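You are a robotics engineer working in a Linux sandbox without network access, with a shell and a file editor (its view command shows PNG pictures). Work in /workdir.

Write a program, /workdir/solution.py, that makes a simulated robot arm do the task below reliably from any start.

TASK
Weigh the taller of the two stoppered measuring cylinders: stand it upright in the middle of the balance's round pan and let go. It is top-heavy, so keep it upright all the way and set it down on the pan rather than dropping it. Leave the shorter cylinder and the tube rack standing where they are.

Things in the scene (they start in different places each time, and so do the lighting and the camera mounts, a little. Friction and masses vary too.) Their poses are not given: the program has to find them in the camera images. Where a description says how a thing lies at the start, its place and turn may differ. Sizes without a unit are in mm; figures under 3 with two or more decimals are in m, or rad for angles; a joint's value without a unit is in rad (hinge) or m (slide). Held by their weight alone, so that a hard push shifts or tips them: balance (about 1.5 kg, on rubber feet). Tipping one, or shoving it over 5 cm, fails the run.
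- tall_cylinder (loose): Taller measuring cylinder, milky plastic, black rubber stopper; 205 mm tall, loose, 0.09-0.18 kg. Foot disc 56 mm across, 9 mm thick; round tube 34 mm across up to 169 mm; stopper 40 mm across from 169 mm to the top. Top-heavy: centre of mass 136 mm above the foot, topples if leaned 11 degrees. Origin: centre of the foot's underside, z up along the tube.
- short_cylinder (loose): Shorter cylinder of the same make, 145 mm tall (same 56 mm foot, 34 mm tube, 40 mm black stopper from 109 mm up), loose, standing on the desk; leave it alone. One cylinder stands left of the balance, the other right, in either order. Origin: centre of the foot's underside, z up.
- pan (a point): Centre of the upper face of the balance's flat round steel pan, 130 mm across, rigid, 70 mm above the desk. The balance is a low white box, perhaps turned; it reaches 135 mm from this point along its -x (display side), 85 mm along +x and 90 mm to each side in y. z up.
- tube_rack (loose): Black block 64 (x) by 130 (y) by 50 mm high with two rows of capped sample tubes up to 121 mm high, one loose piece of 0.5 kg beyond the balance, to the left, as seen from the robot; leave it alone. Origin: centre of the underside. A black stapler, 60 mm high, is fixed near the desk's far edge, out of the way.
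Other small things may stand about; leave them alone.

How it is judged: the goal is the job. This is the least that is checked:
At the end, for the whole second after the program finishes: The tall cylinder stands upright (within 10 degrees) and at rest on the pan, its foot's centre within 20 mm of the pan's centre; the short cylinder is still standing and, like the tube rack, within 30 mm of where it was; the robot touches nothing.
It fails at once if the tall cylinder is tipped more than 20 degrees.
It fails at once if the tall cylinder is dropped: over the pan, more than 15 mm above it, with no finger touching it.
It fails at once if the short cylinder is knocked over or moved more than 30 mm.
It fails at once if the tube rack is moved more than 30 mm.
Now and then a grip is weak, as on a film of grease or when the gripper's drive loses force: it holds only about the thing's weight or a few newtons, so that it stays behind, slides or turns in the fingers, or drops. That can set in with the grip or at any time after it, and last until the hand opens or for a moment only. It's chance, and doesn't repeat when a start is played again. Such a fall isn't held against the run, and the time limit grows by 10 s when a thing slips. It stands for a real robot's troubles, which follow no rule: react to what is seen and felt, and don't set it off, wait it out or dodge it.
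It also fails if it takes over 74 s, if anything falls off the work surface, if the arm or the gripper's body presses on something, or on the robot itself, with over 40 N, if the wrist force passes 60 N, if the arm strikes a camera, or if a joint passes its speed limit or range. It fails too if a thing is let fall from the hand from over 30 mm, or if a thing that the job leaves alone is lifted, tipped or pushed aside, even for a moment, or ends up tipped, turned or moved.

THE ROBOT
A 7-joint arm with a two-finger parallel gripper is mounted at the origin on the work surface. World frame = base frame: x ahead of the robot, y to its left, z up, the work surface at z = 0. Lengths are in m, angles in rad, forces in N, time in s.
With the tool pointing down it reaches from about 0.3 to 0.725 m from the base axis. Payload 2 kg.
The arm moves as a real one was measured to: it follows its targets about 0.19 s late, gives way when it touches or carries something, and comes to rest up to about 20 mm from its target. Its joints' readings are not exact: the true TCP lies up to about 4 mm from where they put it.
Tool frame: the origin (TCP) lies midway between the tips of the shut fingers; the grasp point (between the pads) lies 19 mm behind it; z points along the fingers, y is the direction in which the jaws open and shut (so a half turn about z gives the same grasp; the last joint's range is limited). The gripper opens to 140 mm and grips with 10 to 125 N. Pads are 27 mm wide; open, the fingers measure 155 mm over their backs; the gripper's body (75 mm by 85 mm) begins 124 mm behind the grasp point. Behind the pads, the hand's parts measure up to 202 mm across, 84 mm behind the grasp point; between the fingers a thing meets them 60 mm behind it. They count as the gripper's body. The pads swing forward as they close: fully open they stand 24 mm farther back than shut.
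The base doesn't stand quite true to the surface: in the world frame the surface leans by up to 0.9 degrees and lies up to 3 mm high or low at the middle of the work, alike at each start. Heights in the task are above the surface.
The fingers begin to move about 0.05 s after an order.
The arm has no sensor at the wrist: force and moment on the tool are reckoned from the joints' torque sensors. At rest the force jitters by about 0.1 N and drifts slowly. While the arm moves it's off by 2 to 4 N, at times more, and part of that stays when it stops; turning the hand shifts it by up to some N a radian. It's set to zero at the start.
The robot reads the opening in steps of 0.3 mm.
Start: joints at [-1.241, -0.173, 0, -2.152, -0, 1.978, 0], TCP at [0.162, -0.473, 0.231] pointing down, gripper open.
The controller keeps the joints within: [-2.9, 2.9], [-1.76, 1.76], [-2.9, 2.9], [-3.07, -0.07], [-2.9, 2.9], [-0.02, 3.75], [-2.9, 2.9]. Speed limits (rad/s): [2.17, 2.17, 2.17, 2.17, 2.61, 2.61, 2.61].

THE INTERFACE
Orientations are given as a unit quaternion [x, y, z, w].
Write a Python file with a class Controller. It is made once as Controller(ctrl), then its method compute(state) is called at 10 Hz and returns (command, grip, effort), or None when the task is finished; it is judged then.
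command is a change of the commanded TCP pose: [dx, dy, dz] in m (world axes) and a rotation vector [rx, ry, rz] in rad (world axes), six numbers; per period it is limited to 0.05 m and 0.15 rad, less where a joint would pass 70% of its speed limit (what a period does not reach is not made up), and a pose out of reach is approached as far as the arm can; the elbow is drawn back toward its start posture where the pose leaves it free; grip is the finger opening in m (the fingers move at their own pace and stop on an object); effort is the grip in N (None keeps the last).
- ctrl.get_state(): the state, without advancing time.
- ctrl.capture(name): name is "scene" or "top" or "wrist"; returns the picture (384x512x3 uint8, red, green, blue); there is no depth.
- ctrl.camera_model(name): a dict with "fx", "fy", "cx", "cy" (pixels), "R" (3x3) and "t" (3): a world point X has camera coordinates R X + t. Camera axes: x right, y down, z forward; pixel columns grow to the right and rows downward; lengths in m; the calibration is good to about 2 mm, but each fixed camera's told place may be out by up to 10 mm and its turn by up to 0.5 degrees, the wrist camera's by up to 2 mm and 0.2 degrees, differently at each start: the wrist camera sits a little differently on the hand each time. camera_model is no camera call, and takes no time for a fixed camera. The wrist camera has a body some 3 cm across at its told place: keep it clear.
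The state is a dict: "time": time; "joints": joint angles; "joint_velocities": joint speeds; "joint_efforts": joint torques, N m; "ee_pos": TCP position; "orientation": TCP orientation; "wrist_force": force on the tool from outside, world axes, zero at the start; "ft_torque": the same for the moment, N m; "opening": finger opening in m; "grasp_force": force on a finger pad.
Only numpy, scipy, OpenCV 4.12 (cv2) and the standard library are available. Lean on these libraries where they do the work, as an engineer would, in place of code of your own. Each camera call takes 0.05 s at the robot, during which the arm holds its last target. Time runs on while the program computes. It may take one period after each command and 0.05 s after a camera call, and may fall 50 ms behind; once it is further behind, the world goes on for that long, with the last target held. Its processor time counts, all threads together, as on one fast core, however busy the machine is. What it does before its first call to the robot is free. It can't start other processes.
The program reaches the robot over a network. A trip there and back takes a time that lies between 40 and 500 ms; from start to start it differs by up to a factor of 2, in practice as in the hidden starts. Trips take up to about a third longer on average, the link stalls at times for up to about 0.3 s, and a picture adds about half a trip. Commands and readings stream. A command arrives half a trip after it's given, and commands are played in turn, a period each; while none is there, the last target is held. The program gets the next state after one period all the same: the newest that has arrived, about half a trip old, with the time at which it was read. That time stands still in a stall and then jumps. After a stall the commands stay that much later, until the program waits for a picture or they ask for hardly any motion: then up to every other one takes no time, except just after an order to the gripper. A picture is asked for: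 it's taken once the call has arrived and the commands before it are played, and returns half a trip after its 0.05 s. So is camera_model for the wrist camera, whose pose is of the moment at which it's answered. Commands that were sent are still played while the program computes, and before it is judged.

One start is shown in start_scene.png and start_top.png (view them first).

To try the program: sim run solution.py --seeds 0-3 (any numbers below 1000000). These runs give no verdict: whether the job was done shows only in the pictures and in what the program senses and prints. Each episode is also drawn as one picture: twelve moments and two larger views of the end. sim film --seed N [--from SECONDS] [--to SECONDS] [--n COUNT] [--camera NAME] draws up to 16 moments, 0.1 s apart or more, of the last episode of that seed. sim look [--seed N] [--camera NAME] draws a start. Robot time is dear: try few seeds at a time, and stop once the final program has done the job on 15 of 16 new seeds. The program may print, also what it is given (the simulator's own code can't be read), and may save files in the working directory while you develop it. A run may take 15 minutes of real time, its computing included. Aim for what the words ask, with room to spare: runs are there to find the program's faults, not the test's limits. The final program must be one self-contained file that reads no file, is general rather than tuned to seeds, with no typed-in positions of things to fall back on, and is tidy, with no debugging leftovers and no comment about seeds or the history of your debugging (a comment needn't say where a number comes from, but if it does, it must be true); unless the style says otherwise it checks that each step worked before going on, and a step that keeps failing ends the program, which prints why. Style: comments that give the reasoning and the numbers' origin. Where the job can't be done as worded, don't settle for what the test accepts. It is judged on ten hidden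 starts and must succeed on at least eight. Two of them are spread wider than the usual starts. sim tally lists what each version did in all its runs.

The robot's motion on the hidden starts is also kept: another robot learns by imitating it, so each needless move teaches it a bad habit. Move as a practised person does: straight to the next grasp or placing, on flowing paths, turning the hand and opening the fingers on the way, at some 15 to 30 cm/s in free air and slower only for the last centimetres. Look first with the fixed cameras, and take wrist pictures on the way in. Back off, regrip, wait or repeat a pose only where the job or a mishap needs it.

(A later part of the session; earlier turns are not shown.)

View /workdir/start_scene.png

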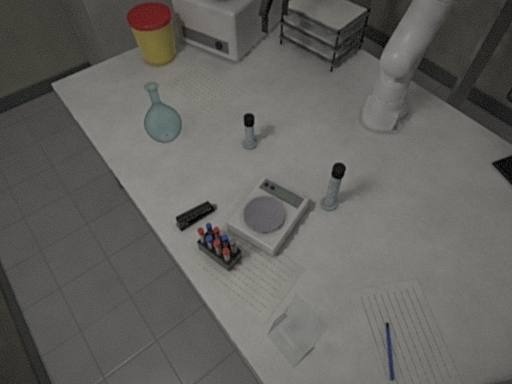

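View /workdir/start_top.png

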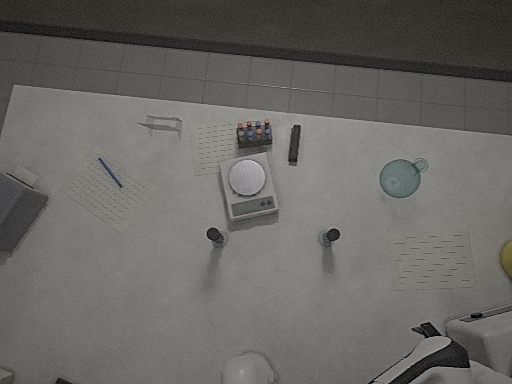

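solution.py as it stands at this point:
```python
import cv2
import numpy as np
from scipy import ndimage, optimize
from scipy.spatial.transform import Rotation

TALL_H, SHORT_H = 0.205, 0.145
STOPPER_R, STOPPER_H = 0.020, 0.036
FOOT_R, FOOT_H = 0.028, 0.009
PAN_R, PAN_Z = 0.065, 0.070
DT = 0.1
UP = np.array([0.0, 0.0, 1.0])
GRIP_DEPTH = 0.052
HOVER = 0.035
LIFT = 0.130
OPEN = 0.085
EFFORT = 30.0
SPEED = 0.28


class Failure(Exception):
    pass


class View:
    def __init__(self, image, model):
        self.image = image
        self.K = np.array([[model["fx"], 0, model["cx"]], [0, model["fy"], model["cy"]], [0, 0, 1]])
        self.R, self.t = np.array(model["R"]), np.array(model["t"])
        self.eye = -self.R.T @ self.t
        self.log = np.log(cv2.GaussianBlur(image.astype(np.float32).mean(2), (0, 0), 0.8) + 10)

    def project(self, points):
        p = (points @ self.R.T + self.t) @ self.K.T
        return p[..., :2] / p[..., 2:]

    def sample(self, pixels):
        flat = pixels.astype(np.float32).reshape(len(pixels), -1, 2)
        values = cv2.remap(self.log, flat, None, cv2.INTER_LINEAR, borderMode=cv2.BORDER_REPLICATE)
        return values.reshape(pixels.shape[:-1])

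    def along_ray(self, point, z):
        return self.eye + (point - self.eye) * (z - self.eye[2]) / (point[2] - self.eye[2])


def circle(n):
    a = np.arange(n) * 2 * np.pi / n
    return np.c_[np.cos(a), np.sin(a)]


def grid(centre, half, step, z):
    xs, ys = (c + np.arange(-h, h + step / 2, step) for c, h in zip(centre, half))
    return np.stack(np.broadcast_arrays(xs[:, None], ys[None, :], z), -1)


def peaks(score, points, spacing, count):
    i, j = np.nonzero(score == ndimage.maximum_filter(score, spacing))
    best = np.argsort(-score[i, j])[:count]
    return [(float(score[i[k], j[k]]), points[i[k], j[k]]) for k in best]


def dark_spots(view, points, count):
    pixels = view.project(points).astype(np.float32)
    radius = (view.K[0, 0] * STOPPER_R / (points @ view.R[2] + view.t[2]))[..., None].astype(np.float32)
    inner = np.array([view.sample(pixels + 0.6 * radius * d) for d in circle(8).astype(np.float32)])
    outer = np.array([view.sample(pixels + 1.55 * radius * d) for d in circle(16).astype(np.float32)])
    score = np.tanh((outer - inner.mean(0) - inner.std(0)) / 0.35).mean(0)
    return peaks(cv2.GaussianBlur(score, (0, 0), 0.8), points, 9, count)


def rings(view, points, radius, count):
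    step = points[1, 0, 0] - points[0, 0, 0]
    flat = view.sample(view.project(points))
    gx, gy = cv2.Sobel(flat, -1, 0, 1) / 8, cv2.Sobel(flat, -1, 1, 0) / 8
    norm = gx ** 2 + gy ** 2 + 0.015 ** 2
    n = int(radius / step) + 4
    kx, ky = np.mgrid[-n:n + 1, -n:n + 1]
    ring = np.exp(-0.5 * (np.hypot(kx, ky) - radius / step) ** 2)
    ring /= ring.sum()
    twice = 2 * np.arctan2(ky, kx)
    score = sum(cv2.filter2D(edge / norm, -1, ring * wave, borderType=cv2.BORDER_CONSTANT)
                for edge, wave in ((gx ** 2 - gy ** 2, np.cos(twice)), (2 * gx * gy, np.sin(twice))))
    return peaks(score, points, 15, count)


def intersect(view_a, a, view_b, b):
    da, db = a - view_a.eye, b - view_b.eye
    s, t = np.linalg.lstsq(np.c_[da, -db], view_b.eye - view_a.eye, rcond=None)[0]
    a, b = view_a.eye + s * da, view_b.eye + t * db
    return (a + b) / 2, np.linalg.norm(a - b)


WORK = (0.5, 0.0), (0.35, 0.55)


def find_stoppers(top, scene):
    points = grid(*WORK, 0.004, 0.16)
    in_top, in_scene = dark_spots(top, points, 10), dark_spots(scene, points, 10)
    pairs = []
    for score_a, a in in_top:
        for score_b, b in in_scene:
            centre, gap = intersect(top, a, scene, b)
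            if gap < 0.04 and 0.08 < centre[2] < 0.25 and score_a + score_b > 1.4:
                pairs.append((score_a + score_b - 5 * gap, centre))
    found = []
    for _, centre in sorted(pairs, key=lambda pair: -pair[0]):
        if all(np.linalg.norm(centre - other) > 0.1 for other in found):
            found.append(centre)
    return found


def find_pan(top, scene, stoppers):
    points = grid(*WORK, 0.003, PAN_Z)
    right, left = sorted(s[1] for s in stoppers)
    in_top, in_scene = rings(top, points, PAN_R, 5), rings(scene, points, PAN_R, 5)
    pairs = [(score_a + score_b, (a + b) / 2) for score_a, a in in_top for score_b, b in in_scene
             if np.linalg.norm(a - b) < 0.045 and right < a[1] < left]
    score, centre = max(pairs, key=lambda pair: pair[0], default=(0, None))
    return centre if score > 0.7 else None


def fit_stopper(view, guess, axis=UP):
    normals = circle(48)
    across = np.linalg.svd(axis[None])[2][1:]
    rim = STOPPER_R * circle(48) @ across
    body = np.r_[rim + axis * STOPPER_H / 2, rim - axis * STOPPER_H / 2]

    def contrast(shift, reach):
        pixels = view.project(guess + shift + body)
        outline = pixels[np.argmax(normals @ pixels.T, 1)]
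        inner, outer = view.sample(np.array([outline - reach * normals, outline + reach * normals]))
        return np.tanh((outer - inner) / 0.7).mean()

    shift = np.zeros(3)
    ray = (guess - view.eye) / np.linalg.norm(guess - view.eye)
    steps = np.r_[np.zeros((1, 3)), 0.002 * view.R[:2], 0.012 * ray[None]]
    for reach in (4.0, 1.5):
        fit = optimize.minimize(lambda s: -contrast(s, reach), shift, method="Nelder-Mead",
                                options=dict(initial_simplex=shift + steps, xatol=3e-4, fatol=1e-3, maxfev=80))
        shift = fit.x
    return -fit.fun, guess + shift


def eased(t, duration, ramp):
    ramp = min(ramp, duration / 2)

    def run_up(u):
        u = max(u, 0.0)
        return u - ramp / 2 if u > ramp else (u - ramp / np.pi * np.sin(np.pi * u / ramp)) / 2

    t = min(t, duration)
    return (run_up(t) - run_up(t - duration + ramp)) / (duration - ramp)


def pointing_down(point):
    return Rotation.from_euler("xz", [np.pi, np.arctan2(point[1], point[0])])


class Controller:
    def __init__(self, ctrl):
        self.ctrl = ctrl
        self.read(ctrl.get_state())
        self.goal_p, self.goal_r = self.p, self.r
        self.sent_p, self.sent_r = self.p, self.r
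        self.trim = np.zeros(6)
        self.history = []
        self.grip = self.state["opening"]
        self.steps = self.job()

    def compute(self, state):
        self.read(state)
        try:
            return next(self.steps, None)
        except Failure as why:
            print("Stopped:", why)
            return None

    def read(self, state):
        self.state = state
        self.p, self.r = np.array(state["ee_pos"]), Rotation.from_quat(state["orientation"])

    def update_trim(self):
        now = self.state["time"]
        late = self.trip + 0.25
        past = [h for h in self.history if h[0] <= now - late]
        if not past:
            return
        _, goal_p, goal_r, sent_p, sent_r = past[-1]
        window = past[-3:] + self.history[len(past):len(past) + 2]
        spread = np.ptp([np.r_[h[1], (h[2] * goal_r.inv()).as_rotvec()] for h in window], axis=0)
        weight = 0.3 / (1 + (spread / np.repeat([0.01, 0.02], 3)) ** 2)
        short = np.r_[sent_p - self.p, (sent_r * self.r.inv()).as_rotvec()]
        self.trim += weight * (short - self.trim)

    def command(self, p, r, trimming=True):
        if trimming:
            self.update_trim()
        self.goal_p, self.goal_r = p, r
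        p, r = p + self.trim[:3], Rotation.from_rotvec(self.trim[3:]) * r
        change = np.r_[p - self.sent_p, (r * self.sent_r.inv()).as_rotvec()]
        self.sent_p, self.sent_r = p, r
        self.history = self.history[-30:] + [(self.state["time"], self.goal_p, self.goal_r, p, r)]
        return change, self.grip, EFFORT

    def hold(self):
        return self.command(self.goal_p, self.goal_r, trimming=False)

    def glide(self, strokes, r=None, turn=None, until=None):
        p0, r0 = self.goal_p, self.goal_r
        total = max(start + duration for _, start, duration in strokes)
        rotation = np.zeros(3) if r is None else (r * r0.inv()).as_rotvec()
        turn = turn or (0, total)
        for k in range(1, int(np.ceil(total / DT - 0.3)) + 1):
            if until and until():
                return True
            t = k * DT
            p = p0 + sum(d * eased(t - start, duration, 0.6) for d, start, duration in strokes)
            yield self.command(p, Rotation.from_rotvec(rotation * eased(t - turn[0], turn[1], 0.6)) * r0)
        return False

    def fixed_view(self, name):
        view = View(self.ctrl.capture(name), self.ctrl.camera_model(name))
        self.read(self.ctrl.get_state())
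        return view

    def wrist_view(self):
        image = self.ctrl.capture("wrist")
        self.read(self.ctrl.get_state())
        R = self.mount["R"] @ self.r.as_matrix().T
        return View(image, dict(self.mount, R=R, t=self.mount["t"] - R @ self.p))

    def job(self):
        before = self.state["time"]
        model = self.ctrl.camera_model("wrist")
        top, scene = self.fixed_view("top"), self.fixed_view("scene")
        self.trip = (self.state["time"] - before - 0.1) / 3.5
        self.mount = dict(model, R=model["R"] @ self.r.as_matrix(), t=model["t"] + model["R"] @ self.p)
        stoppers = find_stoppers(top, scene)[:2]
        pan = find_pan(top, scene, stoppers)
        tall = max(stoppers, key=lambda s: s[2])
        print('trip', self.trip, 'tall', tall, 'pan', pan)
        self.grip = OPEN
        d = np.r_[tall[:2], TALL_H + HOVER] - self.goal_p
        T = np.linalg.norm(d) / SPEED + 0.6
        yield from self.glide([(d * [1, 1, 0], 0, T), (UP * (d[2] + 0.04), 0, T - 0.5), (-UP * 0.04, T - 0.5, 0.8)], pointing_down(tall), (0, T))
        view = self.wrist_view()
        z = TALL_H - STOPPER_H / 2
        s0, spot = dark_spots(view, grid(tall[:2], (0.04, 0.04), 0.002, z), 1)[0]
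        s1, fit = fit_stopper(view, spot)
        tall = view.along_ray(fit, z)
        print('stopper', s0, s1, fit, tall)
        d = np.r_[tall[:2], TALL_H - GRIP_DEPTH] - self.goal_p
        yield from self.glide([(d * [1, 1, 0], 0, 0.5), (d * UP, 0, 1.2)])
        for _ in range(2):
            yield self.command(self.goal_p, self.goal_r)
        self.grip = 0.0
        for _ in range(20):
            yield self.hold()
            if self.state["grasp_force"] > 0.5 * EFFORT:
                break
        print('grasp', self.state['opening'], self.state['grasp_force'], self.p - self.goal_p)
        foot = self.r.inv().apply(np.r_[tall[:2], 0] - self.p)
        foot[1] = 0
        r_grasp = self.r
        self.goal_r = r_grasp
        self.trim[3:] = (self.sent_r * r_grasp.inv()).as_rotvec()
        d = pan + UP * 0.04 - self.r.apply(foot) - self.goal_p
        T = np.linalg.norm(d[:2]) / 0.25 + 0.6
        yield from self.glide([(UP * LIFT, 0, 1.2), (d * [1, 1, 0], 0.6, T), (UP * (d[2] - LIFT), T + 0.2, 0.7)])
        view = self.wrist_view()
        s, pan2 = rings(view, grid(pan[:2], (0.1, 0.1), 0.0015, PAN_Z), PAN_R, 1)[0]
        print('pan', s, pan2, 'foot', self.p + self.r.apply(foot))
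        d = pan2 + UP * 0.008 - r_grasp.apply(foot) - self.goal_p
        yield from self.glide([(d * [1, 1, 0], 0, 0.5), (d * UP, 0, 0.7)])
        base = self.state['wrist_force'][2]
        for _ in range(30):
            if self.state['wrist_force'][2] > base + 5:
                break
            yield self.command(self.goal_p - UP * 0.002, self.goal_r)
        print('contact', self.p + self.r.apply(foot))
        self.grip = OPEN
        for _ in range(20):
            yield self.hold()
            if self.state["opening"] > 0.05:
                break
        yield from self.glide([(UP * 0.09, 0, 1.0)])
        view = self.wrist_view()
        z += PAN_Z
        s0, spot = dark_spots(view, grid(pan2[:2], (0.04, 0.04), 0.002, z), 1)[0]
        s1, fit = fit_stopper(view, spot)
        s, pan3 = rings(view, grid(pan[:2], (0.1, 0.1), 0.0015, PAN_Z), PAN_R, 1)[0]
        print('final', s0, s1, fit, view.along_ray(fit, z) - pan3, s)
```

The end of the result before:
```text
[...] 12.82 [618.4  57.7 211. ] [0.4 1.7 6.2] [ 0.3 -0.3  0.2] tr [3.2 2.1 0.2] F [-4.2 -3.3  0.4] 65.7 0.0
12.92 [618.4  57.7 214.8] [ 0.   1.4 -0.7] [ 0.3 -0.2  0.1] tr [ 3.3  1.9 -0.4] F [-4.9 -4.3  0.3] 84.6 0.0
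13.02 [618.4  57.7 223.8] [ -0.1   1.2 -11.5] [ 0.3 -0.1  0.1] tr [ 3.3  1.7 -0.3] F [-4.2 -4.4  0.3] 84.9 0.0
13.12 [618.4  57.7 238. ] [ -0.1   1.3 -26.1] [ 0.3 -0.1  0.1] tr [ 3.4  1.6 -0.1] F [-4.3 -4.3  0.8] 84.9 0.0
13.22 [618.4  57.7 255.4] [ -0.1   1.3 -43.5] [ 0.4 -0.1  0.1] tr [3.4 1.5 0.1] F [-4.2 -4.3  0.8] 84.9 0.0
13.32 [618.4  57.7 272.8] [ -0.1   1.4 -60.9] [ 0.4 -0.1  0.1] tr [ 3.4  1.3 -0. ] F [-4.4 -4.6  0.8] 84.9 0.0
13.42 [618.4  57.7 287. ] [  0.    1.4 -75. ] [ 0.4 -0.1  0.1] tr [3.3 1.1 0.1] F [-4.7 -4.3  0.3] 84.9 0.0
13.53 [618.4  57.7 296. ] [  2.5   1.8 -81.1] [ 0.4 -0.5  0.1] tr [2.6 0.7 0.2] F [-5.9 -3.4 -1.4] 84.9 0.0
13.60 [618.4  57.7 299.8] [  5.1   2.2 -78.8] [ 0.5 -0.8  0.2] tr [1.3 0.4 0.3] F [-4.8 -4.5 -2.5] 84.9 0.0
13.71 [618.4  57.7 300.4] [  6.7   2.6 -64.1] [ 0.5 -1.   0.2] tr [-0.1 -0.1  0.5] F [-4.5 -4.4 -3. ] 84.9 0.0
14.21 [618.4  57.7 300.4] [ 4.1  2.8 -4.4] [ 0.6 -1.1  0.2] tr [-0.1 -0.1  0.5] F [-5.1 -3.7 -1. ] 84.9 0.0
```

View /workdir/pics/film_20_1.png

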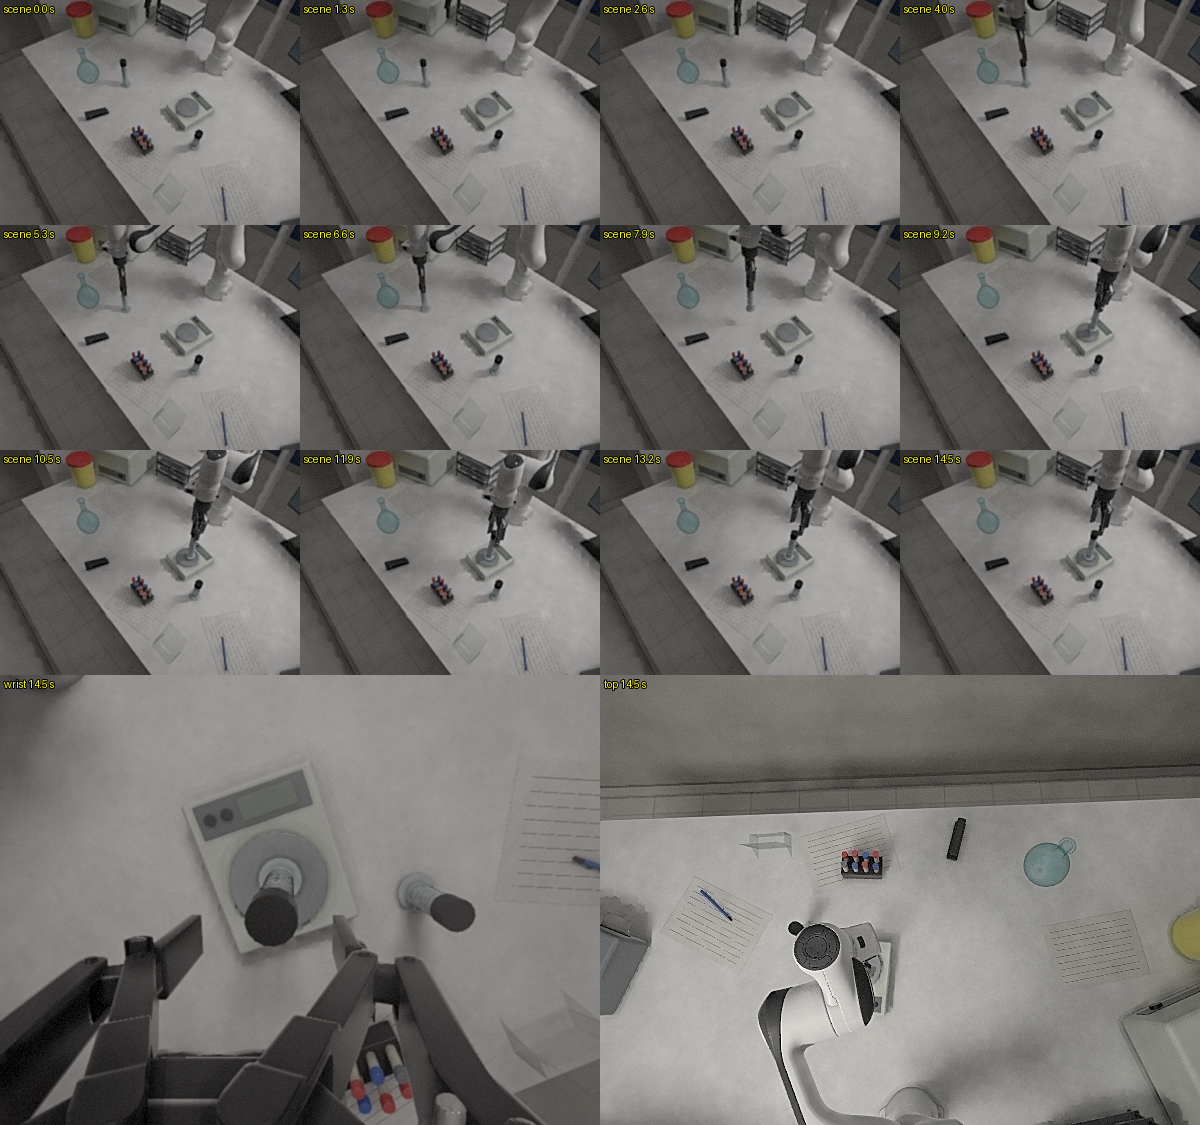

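```bash
cd /workdir; cat > cal.py <<'E'
import pickle,glob,numpy as np,cv2
from solution import *
np.set_printoptions(precision=4,suppress=True)
tiles=[]
for f in sorted(glob.glob('logs/e*')):
    L,pics=pickle.load(open(f,'rb'))
    for a,im,b,m,c in pics[:2]:
        v=View(im,m); s,spot=dark_spots(v,grid(c['ee_pos'][:2],(.04,.04),.002,.187),1)[0]
        g=cv2.GaussianBlur(im.astype(np.float32).mean(2),(0,0),.8)
        r0=fit_stopper(v,spot)
        v.log=g/80
        s,fit=fit_stopper(v,spot); print(r0,s,fit,spot)
        u=v.project(fit).astype(int); t=cv2.resize((im[u[1]-55:u[1]+35,u[0]-45:u[0]+45]/255.)**.6*255,None,fx=4,fy=4,interpolation=cv2.INTER_CUBIC).clip(0,255).astype(np.uint8).copy()
        P=v.along_ray(fit,.187)
        for z,r in((.018,.02),(-.018,.02),(-.178,.028)):
            for q in v.project(P+np.c_[circle(24)*r,np.full(24,z)]):
                cv2.circle(t,tuple(((q-u+[45,55]+.5)*4).astype(int).tolist()),1,(255,0,0),-1)
        tiles.append(t)
cv2.imwrite('pics/c.png',np.hstack(tiles)[...,::-1])
E
python3 cal.py
```

View /workdir/pics/c.png

```text
(np.float64(0.747002363204956), array([ 0.5597, -0.2823,  0.1638])) 0.7665708065032959 [ 0.5585 -0.2804  0.1712] [ 0.5595 -0.2793  0.187 ]
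(np.float64(0.7867074012756348), array([ 0.5597, -0.2801,  0.1697])) 0.7978373169898987 [ 0.5589 -0.2792  0.174 ] [ 0.5621 -0.2785  0.187 ]
(np.float64(0.8000466227531433), array([0.5297, 0.3708, 0.1685])) 0.7708335518836975 [0.5282 0.3702 0.1761] [0.5238 0.3656 0.187 ]
(np.float64(0.8624882698059082), array([0.5282, 0.3714, 0.1727])) 0.8232274055480957 [0.527  0.3709 0.1777] [0.529  0.3735 0.187 ]
```

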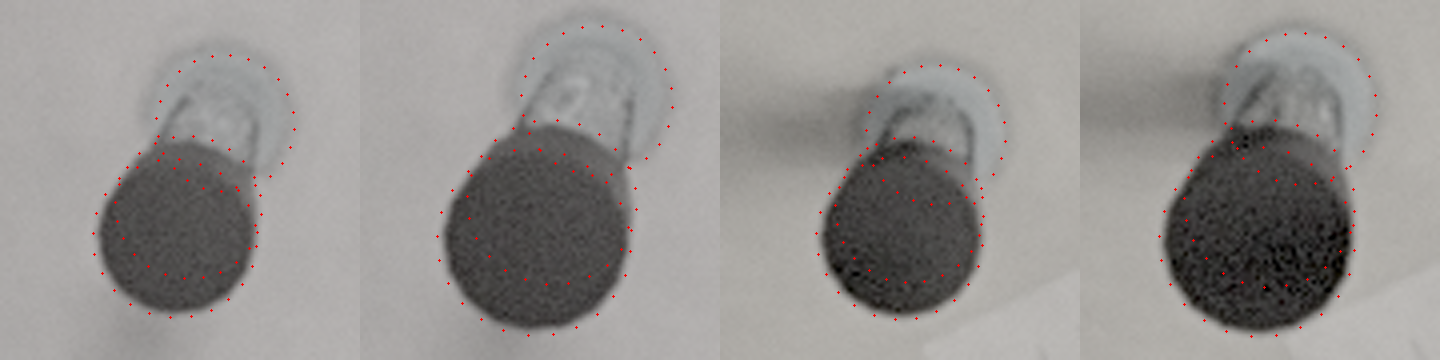

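```bash
cd /workdir; cat > solution.py <<'E'
"""Stand the taller measuring cylinder in the middle of the balance's pan.

The two fixed cameras find both stoppers and the pan. The hand takes the tall cylinder by
its stopper from above, so that the centre of mass (136 mm) hangs below the pads and the
cylinder tends to stay upright. The fixed cameras can be some 20 mm out, so one wrist picture
on the way in refines the grasp and another the placing. The foot is lowered until the pan is
felt, and a last picture confirms the result.

Lengths are in m, times in s, forces in N.
"""
import cv2
import numpy as np
from scipy import ndimage, optimize
from scipy.spatial.transform import Rotation

# Sizes from the task description.
TALL_H = 0.205
STOPPER_R, STOPPER_H = 0.020, 0.036
STOPPER_Z = TALL_H - STOPPER_H / 2      # the stopper's centre above the foot
FOOT_R, FOOT_H = 0.028, 0.009
PAN_R, PAN_Z = 0.065, 0.070
DT = 0.1

# Centre and half size of the patch of desk that is searched: the arm's reach, and some more.
WORK_AREA = (0.5, 0.0), (0.35, 0.55)

# The stopper's top sits this far behind the TCP: a long way to slide before it is lost, yet
# 27 mm short of where it would meet the hand (19 + 60 mm behind the TCP).
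GRIP_DEPTH = 0.052
OPEN = 0.085        # 22 mm of play on each side of the stopper, and quick to close
EFFORT = 30.0       # ample for a weight of 1.8 N at most
HOVER = 0.035       # TCP above the stopper for the wrist picture
CARRY_Z = 0.130     # the foot clears the rack's tubes (121 mm), and the pan even after a slide
PAN_HOVER = 0.040   # foot above the pan for the wrist picture
SPEED = 0.28        # cruising speed, m/s
RAMP = 0.6          # time to reach it: under 1 m/s^2 at the peak, a tenth of gravity
ATTEMPTS = 4

UP = np.array([0.0, 0.0, 1.0])
FLAT = np.array([1.0, 1.0, 0.0])


class Failure(Exception):
    """The job can't go on."""


class Mishap(Exception):
    """A step went wrong; look for the cylinder and take it afresh."""


# ------------------------------------------------------------------------------------ vision

class View:
    """A picture with its camera. Log brightness makes contrasts independent of the lighting."""

    def __init__(self, image, model):
        self.image = image
        self.K = np.array([[model["fx"], 0, model["cx"]], [0, model["fy"], model["cy"]], [0, 0, 1]])
        self.R, self.t = np.array(model["R"]), np.array(model["t"])
        self.eye = -self.R.T @ self.t
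        # The blur and the added 10 grey levels keep the noise of dark pixels down.
        self.log = np.log(cv2.GaussianBlur(image.astype(np.float32).mean(2), (0, 0), 0.8) + 10)

    def project(self, points):
        p = (points @ self.R.T + self.t) @ self.K.T
        return p[..., :2] / p[..., 2:]

    def sample(self, pixels):
        flat = pixels.astype(np.float32).reshape(len(pixels), -1, 2)
        values = cv2.remap(self.log, flat, None, cv2.INTER_LINEAR, borderMode=cv2.BORDER_REPLICATE)
        return values.reshape(pixels.shape[:-1])

    def along_ray(self, point, z):
        """The point at height z that is seen in the same pixel as the given one."""
        return self.eye + (point - self.eye) * (z - self.eye[2]) / (point[2] - self.eye[2])


def circle(n):
    angles = np.arange(n) * 2 * np.pi / n
    return np.c_[np.cos(angles), np.sin(angles)]


def grid(centre, half, step, z):
    """A level grid of world points."""
    xs, ys = (c + np.arange(-h, h + step / 2, step) for c, h in zip(centre, half))
    return np.stack(np.broadcast_arrays(xs[:, None], ys[None, :], z), -1)


def peaks(score, points, count):
    """The best local maxima of a score over a grid, as (score, point)."""
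    i, j = np.nonzero(score == ndimage.maximum_filter(score, 9))
    best = np.argsort(-score[i, j])[:count]
    return [(float(score[i[k], j[k]]), points[i[k], j[k]]) for k in best]


def dark_spots(view, points, count):
    """Grid points that look like a stopper: an evenly dark disc, lighter all round.

    The score is about the share of the surround that is lighter: over 0.9 for a stopper in
    practice, and 0.7 at most for the stapler's end or the rack.
    """
    pixels = view.project(points).astype(np.float32)
    depth = points @ view.R[2] + view.t[2]
    radius = (view.K[0, 0] * STOPPER_R / depth)[..., None].astype(np.float32)
    inner, outer = (np.array([view.sample(pixels + k * radius * d) for d in circle(n).astype(np.float32)])
                    for k, n in ((0.6, 8), (1.55, 16)))
    score = np.tanh((outer - inner.mean(0) - inner.std(0)) / 0.35).mean(0)
    return peaks(cv2.GaussianBlur(score, (0, 0), 0.8), points, count)


def rings(view, points, radius, count):
    """Centres of level circles of a known radius, found in the picture rectified to the grid.

    Only the direction of the edges counts, since steel shows lighter or darker than its
    surround as the light falls. The score is about the share of the circle that is seen.
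    """
    step = points[1, 0, 0] - points[0, 0, 0]
    flat = view.sample(view.project(points))
    gx, gy = cv2.Sobel(flat, -1, 0, 1) / 8, cv2.Sobel(flat, -1, 1, 0) / 8
    norm = gx ** 2 + gy ** 2 + 0.015 ** 2   # slopes under 1.5 % a cell count as noise
    n = int(radius / step) + 4
    kx, ky = np.mgrid[-n:n + 1, -n:n + 1]
    ring = np.exp(-0.5 * (np.hypot(kx, ky) - radius / step) ** 2)
    ring /= ring.sum()
    twice = 2 * np.arctan2(ky, kx)          # doubled angles make the edge's sign drop out
    score = sum(cv2.filter2D(edge / norm, -1, ring * wave, borderType=cv2.BORDER_CONSTANT)
                for edge, wave in ((gx ** 2 - gy ** 2, np.cos(twice)), (2 * gx * gy, np.sin(twice))))
    return peaks(score, points, count)


def intersect(view_a, a, view_b, b):
    """Where the rays through a and b come closest, and the gap between them there."""
    da, db = a - view_a.eye, b - view_b.eye
    s, t = np.linalg.lstsq(np.c_[da, -db], view_b.eye - view_a.eye, rcond=None)[0]
    a, b = view_a.eye + s * da, view_b.eye + t * db
    return (a + b) / 2, np.linalg.norm(a - b)


def survey(top, scene):
    """The centres of the tall stopper, the short stopper and the pan, or None.

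    Each camera may be 20 mm out, so what they see is paired up to 45 mm apart. Their errors
    shift both stoppers alike, which leaves the 60 mm between their heights plain to see.
    """
    points = grid(*WORK_AREA, 0.004, 0.16)  # between the two stoppers' heights
    in_top, in_scene = dark_spots(top, points, 10), dark_spots(scene, points, 10)
    pairs = []
    for score_a, a in in_top:
        for score_b, b in in_scene:
            centre, gap = intersect(top, a, scene, b)
            if gap < 0.045 and 0.08 < centre[2] < 0.24 and score_a + score_b > 1.4:
                pairs.append((score_a + score_b - 5 * gap, centre))
    ranked = [centre for _, centre in sorted(pairs, key=lambda pair: -pair[0])]
    # The balance, 180 mm wide, stands between the two.
    others = [centre for centre in ranked if abs(centre[1] - ranked[0][1]) > 0.18]
    if not others:
        return None
    short, tall = sorted((ranked[0], others[0]), key=lambda centre: centre[2])
    if not 0.025 < tall[2] - short[2] < 0.095:
        return None

    points = grid(*WORK_AREA, 0.003, PAN_Z)
    right, left = sorted((tall[1], short[1]))
    in_top, in_scene = rings(top, points, PAN_R, 5), rings(scene, points, PAN_R, 5)
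    pairs = [(score_a + score_b, (a + b) / 2) for score_a, a in in_top for score_b, b in in_scene
             if np.linalg.norm(a - b) < 0.045 and right < a[1] < left]
    score, pan = max(pairs, key=lambda pair: pair[0], default=(0, None))
    return (tall, short, pan) if score > 0.7 else None


def outline_contrast(view, centres, axis, reach):
    """How well a stopper's outline, at each centre, parts dark inside from light outside.

    The sides are compared `reach` pixels from the outline. In the wrist pictures the stopper's
    edge was measured to lie 1.4 pixels inside the true outline.
    """
    normals = circle(40)
    rim = STOPPER_R * circle(40) @ np.linalg.svd(axis[None])[2][1:]
    body = np.r_[rim + axis * STOPPER_H / 2, rim - axis * STOPPER_H / 2]
    pixels = view.project(centres[:, None] + body)
    outermost = np.argmax(pixels @ normals.T, 1)
    outline = np.take_along_axis(pixels, outermost[..., None], 1) - 1.4 * normals
    inner, outer = view.sample(outline - reach * normals), view.sample(outline + reach * normals)
    return np.tanh((outer - inner) / 0.7).mean(1)


def fit_stopper(view, guess, axis=UP):
    """Fit the stopper's outline in a wrist picture; its size tells the depth to some 10 mm."""
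    ray = (guess - view.eye) / np.linalg.norm(guess - view.eye)
    steps = np.vstack([np.zeros(3), 0.002 * view.R[:2], 0.015 * ray])
    for reach in (4.0, 1.5):
        fit = optimize.minimize(
            lambda centre: -outline_contrast(view, centre[None], axis, reach)[0], guess, method="Nelder-Mead",
            options=dict(initial_simplex=guess + steps, xatol=3e-4, fatol=1e-3, maxfev=70))
        guess = fit.x
    return -fit.fun, guess


def find_standing(view, near, within):
    """The foot of the tall cylinder, if it stands near the given point and at that level."""
    z = near[2] + STOPPER_Z
    for score, spot in dark_spots(view, grid(near, (within, within), within / 20, z), 3):
        if score < 0.5:
            break
        contrast, centre = fit_stopper(view, spot)
        print('  standing', score, contrast, centre, z)
        # Half the 60 mm by which the other cylinder is shorter.
        if contrast > 0.3 and abs(centre[2] - z) < 0.03:
            return view.along_ray(centre, z) - STOPPER_Z * UP
    return None


def find_pan(view, near):
    """The pan's centre in a wrist picture, or None. Hand and cylinder hide up to half its rim."""
    points = grid(near, (0.1, 0.1), 0.0015, PAN_Z)
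    for score, centre in rings(view, points, PAN_R, 3):
        print('  pan', score, centre, centre - near)
        if score > 0.2 and np.linalg.norm(centre - near) < 0.035:
            return centre
    return None


def find_held(view, foot, axis, jaw):
    """Foot and axis of the upright cylinder in the hand, given where the grasp put them.

    The flat pads leave it two freedoms: to slide down, which the stopper shows, and to swing
    about the jaws' direction, which the foot shows.
    """
    side = np.cross(jaw, axis)
    slide, shift = (a.ravel() for a in np.meshgrid(np.arange(-0.010, 0.05, 0.002), np.arange(-0.008, 0.009, 0.001)))
    centres = foot + (STOPPER_Z - slide[:, None]) * axis + shift[:, None] * side
    # Where the picture leaves doubt, the small penalty favours a cylinder that hasn't moved.
    score = outline_contrast(view, centres, axis, 2.5) - np.abs(slide) - 5 * np.abs(shift)
    best = np.argmax(score)
    stopper = centres[best]
    foot = stopper - STOPPER_Z * axis
    print('  held', score[best], slide[best], shift[best])
    for score, centre in rings(view, grid(foot, (0.07, 0.07), 0.0012, foot[2] + FOOT_H), FOOT_R, 3):
        swing = centre - foot - FOOT_H * axis
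        print('  foot', score, swing @ side, swing @ jaw)
        if score > 0.3 and abs(swing @ jaw) < 0.008 and abs(swing @ side) < 0.04:
            axis = (STOPPER_Z - FOOT_H) * axis - (swing @ side) * side
            axis /= np.linalg.norm(axis)
            break
    return stopper - STOPPER_Z * axis, axis


# ------------------------------------------------------------------------------------ motion

def eased(t, duration):
    """The share of a stroke done after time t: steady speed between two cosine ramps."""
    ramp = min(RAMP, duration / 2)

    def run_up(u):
        u = max(u, 0.0)
        return u - ramp / 2 if u > ramp else (u - ramp / np.pi * np.sin(np.pi * u / ramp)) / 2

    t = min(t, duration)
    return (run_up(t) - run_up(t - duration + ramp)) / (duration - ramp)


def stroke_time(distance, speed=SPEED):
    """Time for a stroke; a short one never gets up to speed, but ramps no harder."""
    if distance > speed * RAMP:
        return distance / speed + RAMP
    return max(2 * np.sqrt(distance * RAMP / speed), 0.4)


def pointing_down(point):
    """The hand as at the start, swung about the base to the point: its jaws lie across the
    line to the base, and its camera on the near side."""
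    return Rotation.from_euler("xz", [np.pi, np.arctan2(point[1], point[0])])


def upright(r, axis):
    """The hand's orientation nearest r in which an axis of the tool frame points up."""
    return Rotation.align_vectors(UP, r.apply(axis))[0] * r


class Arm:
    """Motion and pictures. Methods that take time are generators of one command a period.

    p, r: the measured pose; goal_p, goal_r: the pose wanted. Joint friction leaves the arm
    several mm and a degree or two short, so what is sent is the goal plus a learnt trim.
    """

    def __init__(self, ctrl):
        self.ctrl = ctrl
        self.read(ctrl.get_state())
        self.goal_p = self.sent_p = self.p
        self.goal_r = self.sent_r = self.r
        self.grip = self.state["opening"]
        self.trim = np.zeros(6)
        self.history = []
        self.delay = self.mount = None

    def read(self, state):
        self.state = state
        self.p, self.r = np.array(state["ee_pos"]), Rotation.from_quat(state["orientation"])

    def fixed_views(self):
        before = self.ctrl.get_state()["time"]
        views = [View(self.ctrl.capture(name), self.ctrl.camera_model(name)) for name in ("top", "scene")]
        self.read(self.ctrl.get_state())
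        if self.delay is None:
            # A picture takes 1.5 trips and 0.05 s. A command shows in the readings after one
            # trip, half its period and the arm's 0.19 s.
            trip = ((self.state["time"] - before) / 2 - 0.05) / 1.5
            self.delay = trip + DT / 2 + 0.19
        return views

    def learn_mount(self):
        """Note the wrist camera's place on the resting hand; this saves a trip per picture."""
        model = self.ctrl.camera_model("wrist")
        self.read(self.ctrl.get_state())
        R = np.array(model["R"])
        self.mount = dict(model, R=R @ self.r.as_matrix(), t=model["t"] + R @ self.p)

    def wrist_view(self):
        image = self.ctrl.capture("wrist")
        self.read(self.ctrl.get_state())
        R = self.mount["R"] @ self.r.as_matrix().T
        return View(image, dict(self.mount, R=R, t=self.mount["t"] - R @ self.p))

    def learn_trim(self, axes):
        """Compare the reading with the command that caused it, one delay earlier.

        The delay is only roughly known, so an axis learns less the faster it was moving.
        """
        n = sum(entry[0] <= self.state["time"] - self.delay for entry in self.history)
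        if n == 0:
            return
        _, _, goal_r, sent_p, sent_r = self.history[n - 1]
        nearby = [np.r_[p, (r * goal_r.inv()).as_rotvec()] for _, p, r, _, _ in self.history[max(n - 3, 0):n + 2]]
        moved = np.ptp(nearby, axis=0) / np.repeat([0.01, 0.02], 3)
        shortfall = np.r_[sent_p - self.p, (sent_r * self.r.inv()).as_rotvec()]
        self.trim += 0.3 * np.asarray(axes) / (1 + moved ** 2) * (shortfall - self.trim)

    def command(self, p, r, learn=1):
        """One period's command. `learn` masks the axes whose trim may change: none may
        where a contact holds the arm back."""
        self.learn_trim(learn)
        self.goal_p, self.goal_r = p, r
        p, r = p + self.trim[:3], Rotation.from_rotvec(self.trim[3:]) * r
        change = np.r_[p - self.sent_p, (r * self.sent_r.inv()).as_rotvec()]
        self.sent_p, self.sent_r = p, r
        self.history = self.history[-30:] + [(self.state["time"], self.goal_p, self.goal_r, p, r)]
        return change, self.grip, EFFORT

    def wait_for(self, condition, limit, learn=0):
        """Hold the pose until the condition is met; False if it isn't within the limit."""
        for _ in range(round((limit + self.delay) / DT)):
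            if condition():
                return True
            yield self.command(self.goal_p, self.goal_r, learn)
        return condition()

    def glide(self, strokes, r=None, turn=None, check=None):
        """Play overlapping strokes (displacement, start, duration) as one flowing path, turning
        to r during turn = (start, duration). `check` is called every period and may raise."""
        p0, r0 = self.goal_p, self.goal_r
        total = max(start + duration for _, start, duration in strokes)
        rotation = np.zeros(3) if r is None else (r * r0.inv()).as_rotvec()
        turn_start, turn_time = turn or (0, total)
        for k in range(1, round(total / DT) + 1):
            if check:
                check()
            p = p0 + sum(d * eased(k * DT - start, duration) for d, start, duration in strokes)
            yield self.command(p, Rotation.from_rotvec(rotation * eased(k * DT - turn_start, turn_time)) * r0)

    def descend(self, p, r=None, check=None):
        """Go down to p, lining up sideways first."""
        d = p - self.goal_p
        across = stroke_time(np.linalg.norm(d[:2]), 0.2)
        strokes = [(d * FLAT, 0, across), (d * UP, max(across - 0.5, 0), stroke_time(abs(d[2]), 0.2))]
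        yield from self.glide(strokes, r, (0, across), check)


# --------------------------------------------------------------------------------------- job

class Controller:
    def __init__(self, ctrl):
        self.arm = Arm(ctrl)
        self.pan = self.short = None
        self.foot = self.axis = None    # the held cylinder, in the tool frame
        self.steps = self.job()

    def compute(self, state):
        self.arm.read(state)
        try:
            return next(self.steps, None)
        except Failure as why:
            print("Stopped:", why)
            return None

    def job(self):
        self.arm.learn_mount()
        place = self.look()
        for _ in range(ATTEMPTS):
            try:
                yield from self.pick(place)
                yield from self.carry()
                yield from self.set_down()
                yield from self.let_go()
                self.confirm()
                return
            except Mishap as what:
                print(f"{self.arm.state['time']:.1f} s: {what}")
                place = yield from self.find_again()
        raise Failure(f"the cylinder isn't on the pan after {ATTEMPTS} attempts")

    def look(self):
        """Find everything with the fixed cameras; returns where the tall cylinder stands."""
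        for _ in range(3):
            found = survey(*self.arm.fixed_views())
            if found:
                tall, self.short, self.pan = found
                print('delay', self.arm.delay, found)
                return tall * FLAT
        raise Failure("the fixed cameras don't show two cylinders with a pan between them")

    def pick(self, place):
        """Grip the stopper of the cylinder that stands at about this place."""
        arm = self.arm
        arm.grip = OPEN
        # A low arch that ends going down: the joints' friction then acts at the picture as it
        # will at the grasp.
        d = place + (TALL_H + HOVER) * UP - arm.goal_p
        time = stroke_time(np.linalg.norm(d[:2]))
        rise = max(d[2] + 0.03, 0)
        start = max(time - 0.6, 0.3)
        yield from arm.glide([(d * FLAT, 0, time), (rise * UP, 0, max(start, stroke_time(rise))),
                              ((d[2] - rise) * UP, start, 0.9)], pointing_down(place), (0, time))
        seen = find_standing(arm.wrist_view(), place, 0.04)
        if seen is None:
            raise Mishap("the wrist camera doesn't see the tall cylinder where it should stand")

        yield from arm.descend(seen + (TALL_H - GRIP_DEPTH) * UP)
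        # 5 mm off, the first pad to arrive leans the cylinder by 1.5 degrees; it topples at 11.
        if not (yield from arm.wait_for(lambda: np.linalg.norm((arm.p - seen)[:2]) < 0.005, 2.0, learn=1)):
            raise Mishap("the hand doesn't come to rest around the stopper")
        yield from self.close()
        self.axis = arm.r.inv().apply(UP)
        self.foot = arm.r.inv().apply(seen - arm.p)
        print('grasp', arm.state['time'], self.foot, self.axis, arm.p - arm.goal_p)
        # The pads centre the cylinder and set it square between them.
        self.foot[1] = self.axis[1] = 0

    def close(self):
        """Close the fingers and check the grip; a limp one is opened and made afresh."""
        arm = self.arm
        for _ in range(3):
            arm.grip = 0.0
            firm = yield from arm.wait_for(lambda: arm.state["grasp_force"] > EFFORT / 2, 0.6)
            self.check_held()
            if firm and arm.state["opening"] < 2 * STOPPER_R + 0.005:
                return
            print(f"{arm.state['time']:.1f} s: the grip is not firm")
            yield from self.open()
        raise Mishap("the fingers get no firm grip")

    def open(self):
        arm = self.arm
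        arm.grip = OPEN
        if not (yield from arm.wait_for(lambda: arm.state["opening"] > 2 * STOPPER_R + 0.008, 2.0)):
            raise Failure("the fingers don't open")

    def check_held(self):
        # Stopper and tube are 40 and 34 mm across.
        if self.arm.state["opening"] < 0.028:
            raise Mishap("the cylinder is not in the fingers")

    def carry(self):
        """Lift the cylinder and bring it over the pan in one arch."""
        arm = self.arm
        r = upright(arm.goal_r, self.axis)
        foot = arm.goal_p + r.apply(self.foot)
        d = self.pan + PAN_HOVER * UP - foot
        rise = CARRY_Z - foot[2]
        lift, time = stroke_time(rise, 0.22), stroke_time(np.linalg.norm(d[:2]), 0.25)
        # Sideways only from half the lift (65 mm) on: a cylinder that stays behind has then
        # left the fingers, and isn't dragged over.
        yield from arm.glide([(rise * UP, 0, lift), (d * FLAT, lift / 2, time),
                              ((d[2] - rise) * UP, max(lift / 2 + time - 0.5, lift), 0.7)],
                             r, check=self.check_held)

    def set_down(self):
        """Line the foot up with the pan's centre and lower it until the pan is felt."""
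        arm = self.arm
        view = arm.wrist_view()
        self.check_held()
        pan = find_pan(view, self.pan)
        if pan is not None:
            self.pan = pan
        foot, axis = find_held(view, arm.p + arm.r.apply(self.foot), arm.r.apply(self.axis), arm.r.apply([0, 1, 0]))
        self.foot, self.axis = arm.r.inv().apply(foot - arm.p), arm.r.inv().apply(axis)

        p0, r0 = arm.goal_p, arm.goal_r
        r = upright(r0, self.axis)
        rotation = (r * r0.inv()).as_rotvec()
        target = self.pan - r.apply(self.foot)
        across = stroke_time(np.linalg.norm((target - p0)[:2]), 0.1)
        z, k, felt = p0[2], 0, []
        while not self.touching(felt):
            self.check_held()
            if arm.p[2] < target[2] - 0.025 or k > 60:
                raise Failure("no pan is felt where it should be")
            k += 1
            # 8 cm/s, easing to 2 cm/s for the last 6 mm, by which the height may be out. The arm
            # yields about 0.5 N a mm, so a stop that comes one delay late adds only some 5 N.
            z -= min(0.003 * k, np.clip(0.4 * (z - target[2] - 0.002), 0.002, 0.008))
            share = eased(k * DT, across)
            p = np.r_[(p0 + share * (target - p0))[:2], z]
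            yield arm.command(p, Rotation.from_rotvec(share * rotation) * r0, learn=[1, 1, 0, 1, 1, 1])
        print('contact', arm.state['time'], arm.p + arm.r.apply(self.foot) - self.pan)
        # Ease the pressure, or the hand would dip once the fingers let go.
        yield arm.command(np.r_[arm.goal_p[:2], max(arm.p[2] - 0.004, z)], arm.goal_r, learn=0)

    def touching(self, felt):
        """Whether the descent has met the pan; `felt` collects (time, height, force).

        The force reading alone errs by 2 to 4 N in motion, so it must rise over its level
        during this descent, and the hand must have stopped sinking as well.
        """
        arm = self.arm
        if not felt or arm.state["time"] > felt[-1][0]:
            felt.append((arm.state["time"], arm.p[2], arm.state["wrist_force"][2]))
        time, z, force = np.array(felt).T
        if time[-1] - time[0] < arm.delay + 0.2:
            return False
        sinking = (z[-2] - z[-1]) / (time[-1] - time[-2])
        pressing = force[-1] - np.median(force)
        return pressing > 8 or (pressing > 2.5 and sinking < 0.005)

    def let_go(self):
        """Open, and rise until the fingers are clear above the stopper."""
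        yield from self.open()
        rise = GRIP_DEPTH + HOVER
        yield from self.arm.glide([(rise * UP, 0, stroke_time(rise, 0.2))])

    def confirm(self):
        view = self.arm.wrist_view()
        foot = find_standing(view, self.pan, 0.04)
        if foot is None:
            raise Mishap("the cylinder isn't seen standing on the pan")
        pan = find_pan(view, self.pan)
        error = np.linalg.norm(foot - (self.pan if pan is None else pan))
        # 20 mm are allowed; the rest is left for the error of this measurement.
        if error > 0.014:
            raise Mishap(f"the cylinder stands {1000 * error:.0f} mm off the pan's centre")
        print(f"Done: the cylinder stands {1000 * error:.0f} mm from the pan's centre.")

    def find_again(self):
        arm = self.arm
        arm.grip = OPEN
        yield from arm.wait_for(lambda: False, 0.3)
        view = arm.wrist_view()
        arm.fixed_views()
        for near, within in ((self.pan, 0.06), (arm.p * FLAT, 0.1), (arm.p * FLAT, 0.2)):
            place = find_standing(view, near, within)
            if place is not None:
                return place
        raise Failure("the cylinder isn't seen standing anywhere")
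E
cat > mkdev.sh <<'E'
#!/bin/bash
# dev.py = solution.py plus logging
cat solution.py > dev.py; cat >> dev.py <<'F'

import pickle, os
import time as _time
np.set_printoptions(precision=4, suppress=True)
_Arm = Arm
class Arm(_Arm):
    V = []
    def fixed_views(self):
        vs = super().fixed_views()
        for n, v in zip(('top', 'scene'), vs): self.V.append((n, v.image, v.K, v.R, v.t, self.state))
        return vs
    def wrist_view(self):
        v = super().wrist_view(); self.V.append(('wrist', v.image, v.K, v.R, v.t, self.state)); return v
_Base = Controller
class Controller(_Base):
    L = []
    def compute(self, state):
        if not self.L:
            self.name = '/workdir/logs/r%d_%d.pkl' % (_time.time(), os.getpid()); print(self.name)
        out = super().compute(state); a = self.arm
        self.L.append((a.state, a.goal_p, a.goal_r.as_quat(), a.trim.copy(), a.grip))
        if out is None or len(self.L) % 30 == 0:
            pickle.dump((self.L, a.V), open(self.name, 'wb'))
        if out is None:
            w = [(round(s['time'], 1), round(s['grasp_force'], 1)) for s, *_, g in self.L if g == 0 and s['opening'] < 0.0405 and s['grasp_force'] < 20]
            if w: print('WEAK', w[:3], w[-1], len(w))
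        return out
F
cat extra.py >> dev.py 2>/dev/null
E
./mkdev.sh; sim run dev.py --seeds 2-7 | grep -v drawn
```

```text
seed 2: ran (15.77 s, 0.08 s of it while the program computed)
  peaks (forces smoothed over 0.04 s; joint_speed as a share of its limit): {'wrist_N': 6.18, 'joint_speed': 0.41}
  printed:
    /workdir/logs/r1799217445_6568.pkl
    delay 0.515 (array([0.6073, 0.2564, 0.1936]), array([ 0.5822, -0.2345,  0.1188]), array([ 0.468 , -0.0775,  0.07  ]))
      standing 0.9883211851119995 0.8820330500602722 [0.6028 0.2455 0.1867] 0.187
    grasp 7.4417 [ 0.0005 -0.0008  0.1523] [-0.0064  0.0031 -1.    ] [ 0.0005 -0.0001 -0.0007]
      pan 0.5895899534225464 [ 0.452 -0.098  0.07 ] [-0.016  -0.0205  0.    ]
      held 0.8297795991897583 0.002 0.0
      foot 0.3845512568950653 0.03941626341425142 0.030348097556034327
      foot 0.352780818939209 0.00329397127255028 -0.002535395978895799
    contact 12.2417 [ 0.      0.0001 -0.0019]
      standing 0.9879422187805176 0.8876441717147827 [ 0.456  -0.0939  0.2649] 0.257
      pan 0.4823567271232605 [ 0.4495 -0.099   0.07  ] [-0.0025 -0.001   0.    ]
    Done: the cylinder stands 10 mm from the pan's centre.
seed 3: ran (13.07 s, 0.09 s of it while the program computed)
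  peaks (forces smoothed over 0.04 s; joint_speed as a share of its limit): {'wrist_N': 4.58, 'joint_speed': 0.2}
  printed:
    /workdir/logs/r1799217445_6570.pkl
    delay 0.4761 (array([ 0.4972, -0.2976,  0.181 ]), array([0.5011, 0.2417, 0.1238]), array([0.444, 0.02 , 0.07 ]))
      standing 0.9949954152107239 0.8437486886978149 [ 0.4912 -0.2909  0.1873] 0.187
    grasp 5.275 [ 0.0012 -0.0003  0.1533] [-0.0073  0.0005 -1.    ] [-0.0001 -0.0001  0.0003]
      pan 0.4246376156806946 [0.4355 0.019  0.07  ] [-0.0085 -0.001   0.    ]
      held 0.8258037567138672 0.0 0.0
      foot 0.5118247270584106 0.0015533958096727513 -0.0013880369205141565
    contact 9.6833 [-0.0011  0.0054  0.0027]
      standing 0.9955116510391235 0.8563821911811829 [0.4375 0.0231 0.2583] 0.257
      pan 0.4891872704029083 [0.4345 0.015  0.07  ] [-0.001 -0.004  0.   ]
    Done: the cylinder stands 9 mm from the pan's centre.
seed 4: ran (17.36 s, 0.09 s of it while the program computed)
  peaks (forces smoothed over 0.04 s; joint_speed as a share of its limit): {'wrist_N': 6.37, 'joint_speed': 0.39}
  printed:
    /workdir/logs/r1799217445_6569.pkl
    delay 0.6705666666666665 (array([0.5871, 0.2754, 0.1907]), array([ 0.5501, -0.2516,  0.1268]), array([ 0.4995, -0.028 ,  0.07  ]))
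      standing 0.9922501444816589 0.7598531246185303 [0.5943 0.2713 0.1865] 0.187
    grasp 8.2333 [ 0.002  -0.004   0.1533] [-0.019   0.0107 -0.9998] [ 0.0019 -0.0018  0.0003]
      pan 0.5129987597465515 [ 0.5015 -0.0335  0.07  ] [ 0.002  -0.0055  0.    ]
      held 0.6334272108078003 0.004 0.0
      foot 0.46682947874069214 0.0029039058307961953 -0.003734730522202455
    contact 13.4333 [-0.0018  0.0027 -0.004 ]
      standing 0.9838813543319702 0.6463514566421509 [ 0.4981 -0.0281  0.2637] 0.257
      pan 0.4512455463409424 [ 0.499  -0.0345  0.07  ] [-0.0025 -0.001   0.    ]
    Done: the cylinder stands 7 mm from the pan's centre.
seed 5: ran (13.86 s, 0.09 s of it while the program computed)
  peaks (forces smoothed over 0.04 s; joint_speed as a share of its limit): {'wrist_N': 6.93, 'joint_speed': 0.22}
  printed:
    /workdir/logs/r1799217445_6573.pkl
    delay 0.5261 (array([ 0.4044, -0.1929,  0.1888]), array([0.5603, 0.3244, 0.1284]), array([0.4665, 0.0605, 0.07  ]))
      standing 0.9974753856658936 0.7029291987419128 [ 0.4045 -0.1973  0.1617] 0.187
    grasp 5.5083 [0.0017 0.0017 0.153 ] [-0.0021 -0.0066 -1.    ] [-0.0009  0.0012  0.    ]
      pan 0.6034803986549377 [0.455  0.0625 0.07  ] [-0.0115  0.002   0.    ]
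      held 0.7341618618965149 0.004 0.0
      foot 0.6132416129112244 0.003643218108180741 0.002205021214214726
    contact 10.325 [ 0.004   0.004  -0.0032]
      standing 0.985679566860199 0.7660485506057739 [0.4623 0.0632 0.2589] 0.257
      pan 0.6029715538024902 [0.4615 0.0585 0.07  ] [ 0.0065 -0.004   0.    ]
    Done: the cylinder stands 5 mm from the pan's centre.
seed 6: ran (14.72 s, 0.08 s of it while the program computed)
  peaks (forces smoothed over 0.04 s; joint_speed as a share of its limit): {'wrist_N': 7.73, 'joint_speed': 0.3}
  printed:
    /workdir/logs/r1799217455_7506.pkl
    delay 0.4816666666666667 (array([0.5479, 0.1626, 0.1788]), array([ 0.5842, -0.2418,  0.1087]), array([ 0.426 , -0.0655,  0.07  ]))
      standing 0.9975001811981201 0.7256169319152832 [0.5536 0.1623 0.1699] 0.187
    grasp 6.7833 [-0.001   0.0002  0.1537] [-0.0079 -0.0001 -1.    ] [0.0021 0.0008 0.0007]
      pan 0.4447471797466278 [ 0.4145 -0.0665  0.07  ] [-0.0115 -0.001   0.    ]
      held 0.7422483468055725 0.0 0.002
      foot 0.3921951651573181 0.0026034761344927372 -0.0018984961629239616
    contact 11.2417 [ 0.0002 -0.      0.0008]
      standing 0.997271716594696 0.812788188457489 [ 0.4185 -0.0686  0.267 ] 0.257
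      pan 0.40029168128967285 [ 0.4135 -0.063   0.07  ] [-0.001   0.0035  0.    ]
    Done: the cylinder stands 10 mm from the pan's centre.
seed 7: ran (14.12 s, 0.07 s of it while the program computed)
  peaks (forces smoothed over 0.04 s; joint_speed as a share of its limit): {'wrist_N': 8.32, 'joint_speed': 0.21}
  printed:
    /workdir/logs/r1799217455_7509.pkl
    delay 0.5427666666666667 (array([ 0.4911, -0.1389,  0.1893]), array([0.5362, 0.2981, 0.129 ]), array([0.57  , 0.0425, 0.07  ]))
      standing 0.9912461638450623 0.9064849615097046 [ 0.4934 -0.1461  0.1827] 0.187
    grasp 5.95 [-0.0013  0.0009  0.1548] [-0.0072 -0.0048 -1.    ] [ 0.0023 -0.0004  0.0018]
      pan 0.38176289200782776 [0.5645 0.031  0.07  ] [-0.0055 -0.0115  0.    ]
      held 0.7614856104850769 -0.002 0.0
      foot 0.37142419815063477 0.00046066835122505307 0.000467647653662841
    contact 10.3917 [0.0039 0.0007 0.0022]
      standing 0.9802820086479187 0.888824462890625 [0.5695 0.0301 0.2608] 0.257
      pan 0.45162612199783325 [0.565  0.0255 0.07  ] [ 0.0005 -0.0055  0.    ]
    Done: the cylinder stands 7 mm from the pan's centre.
6 run
```

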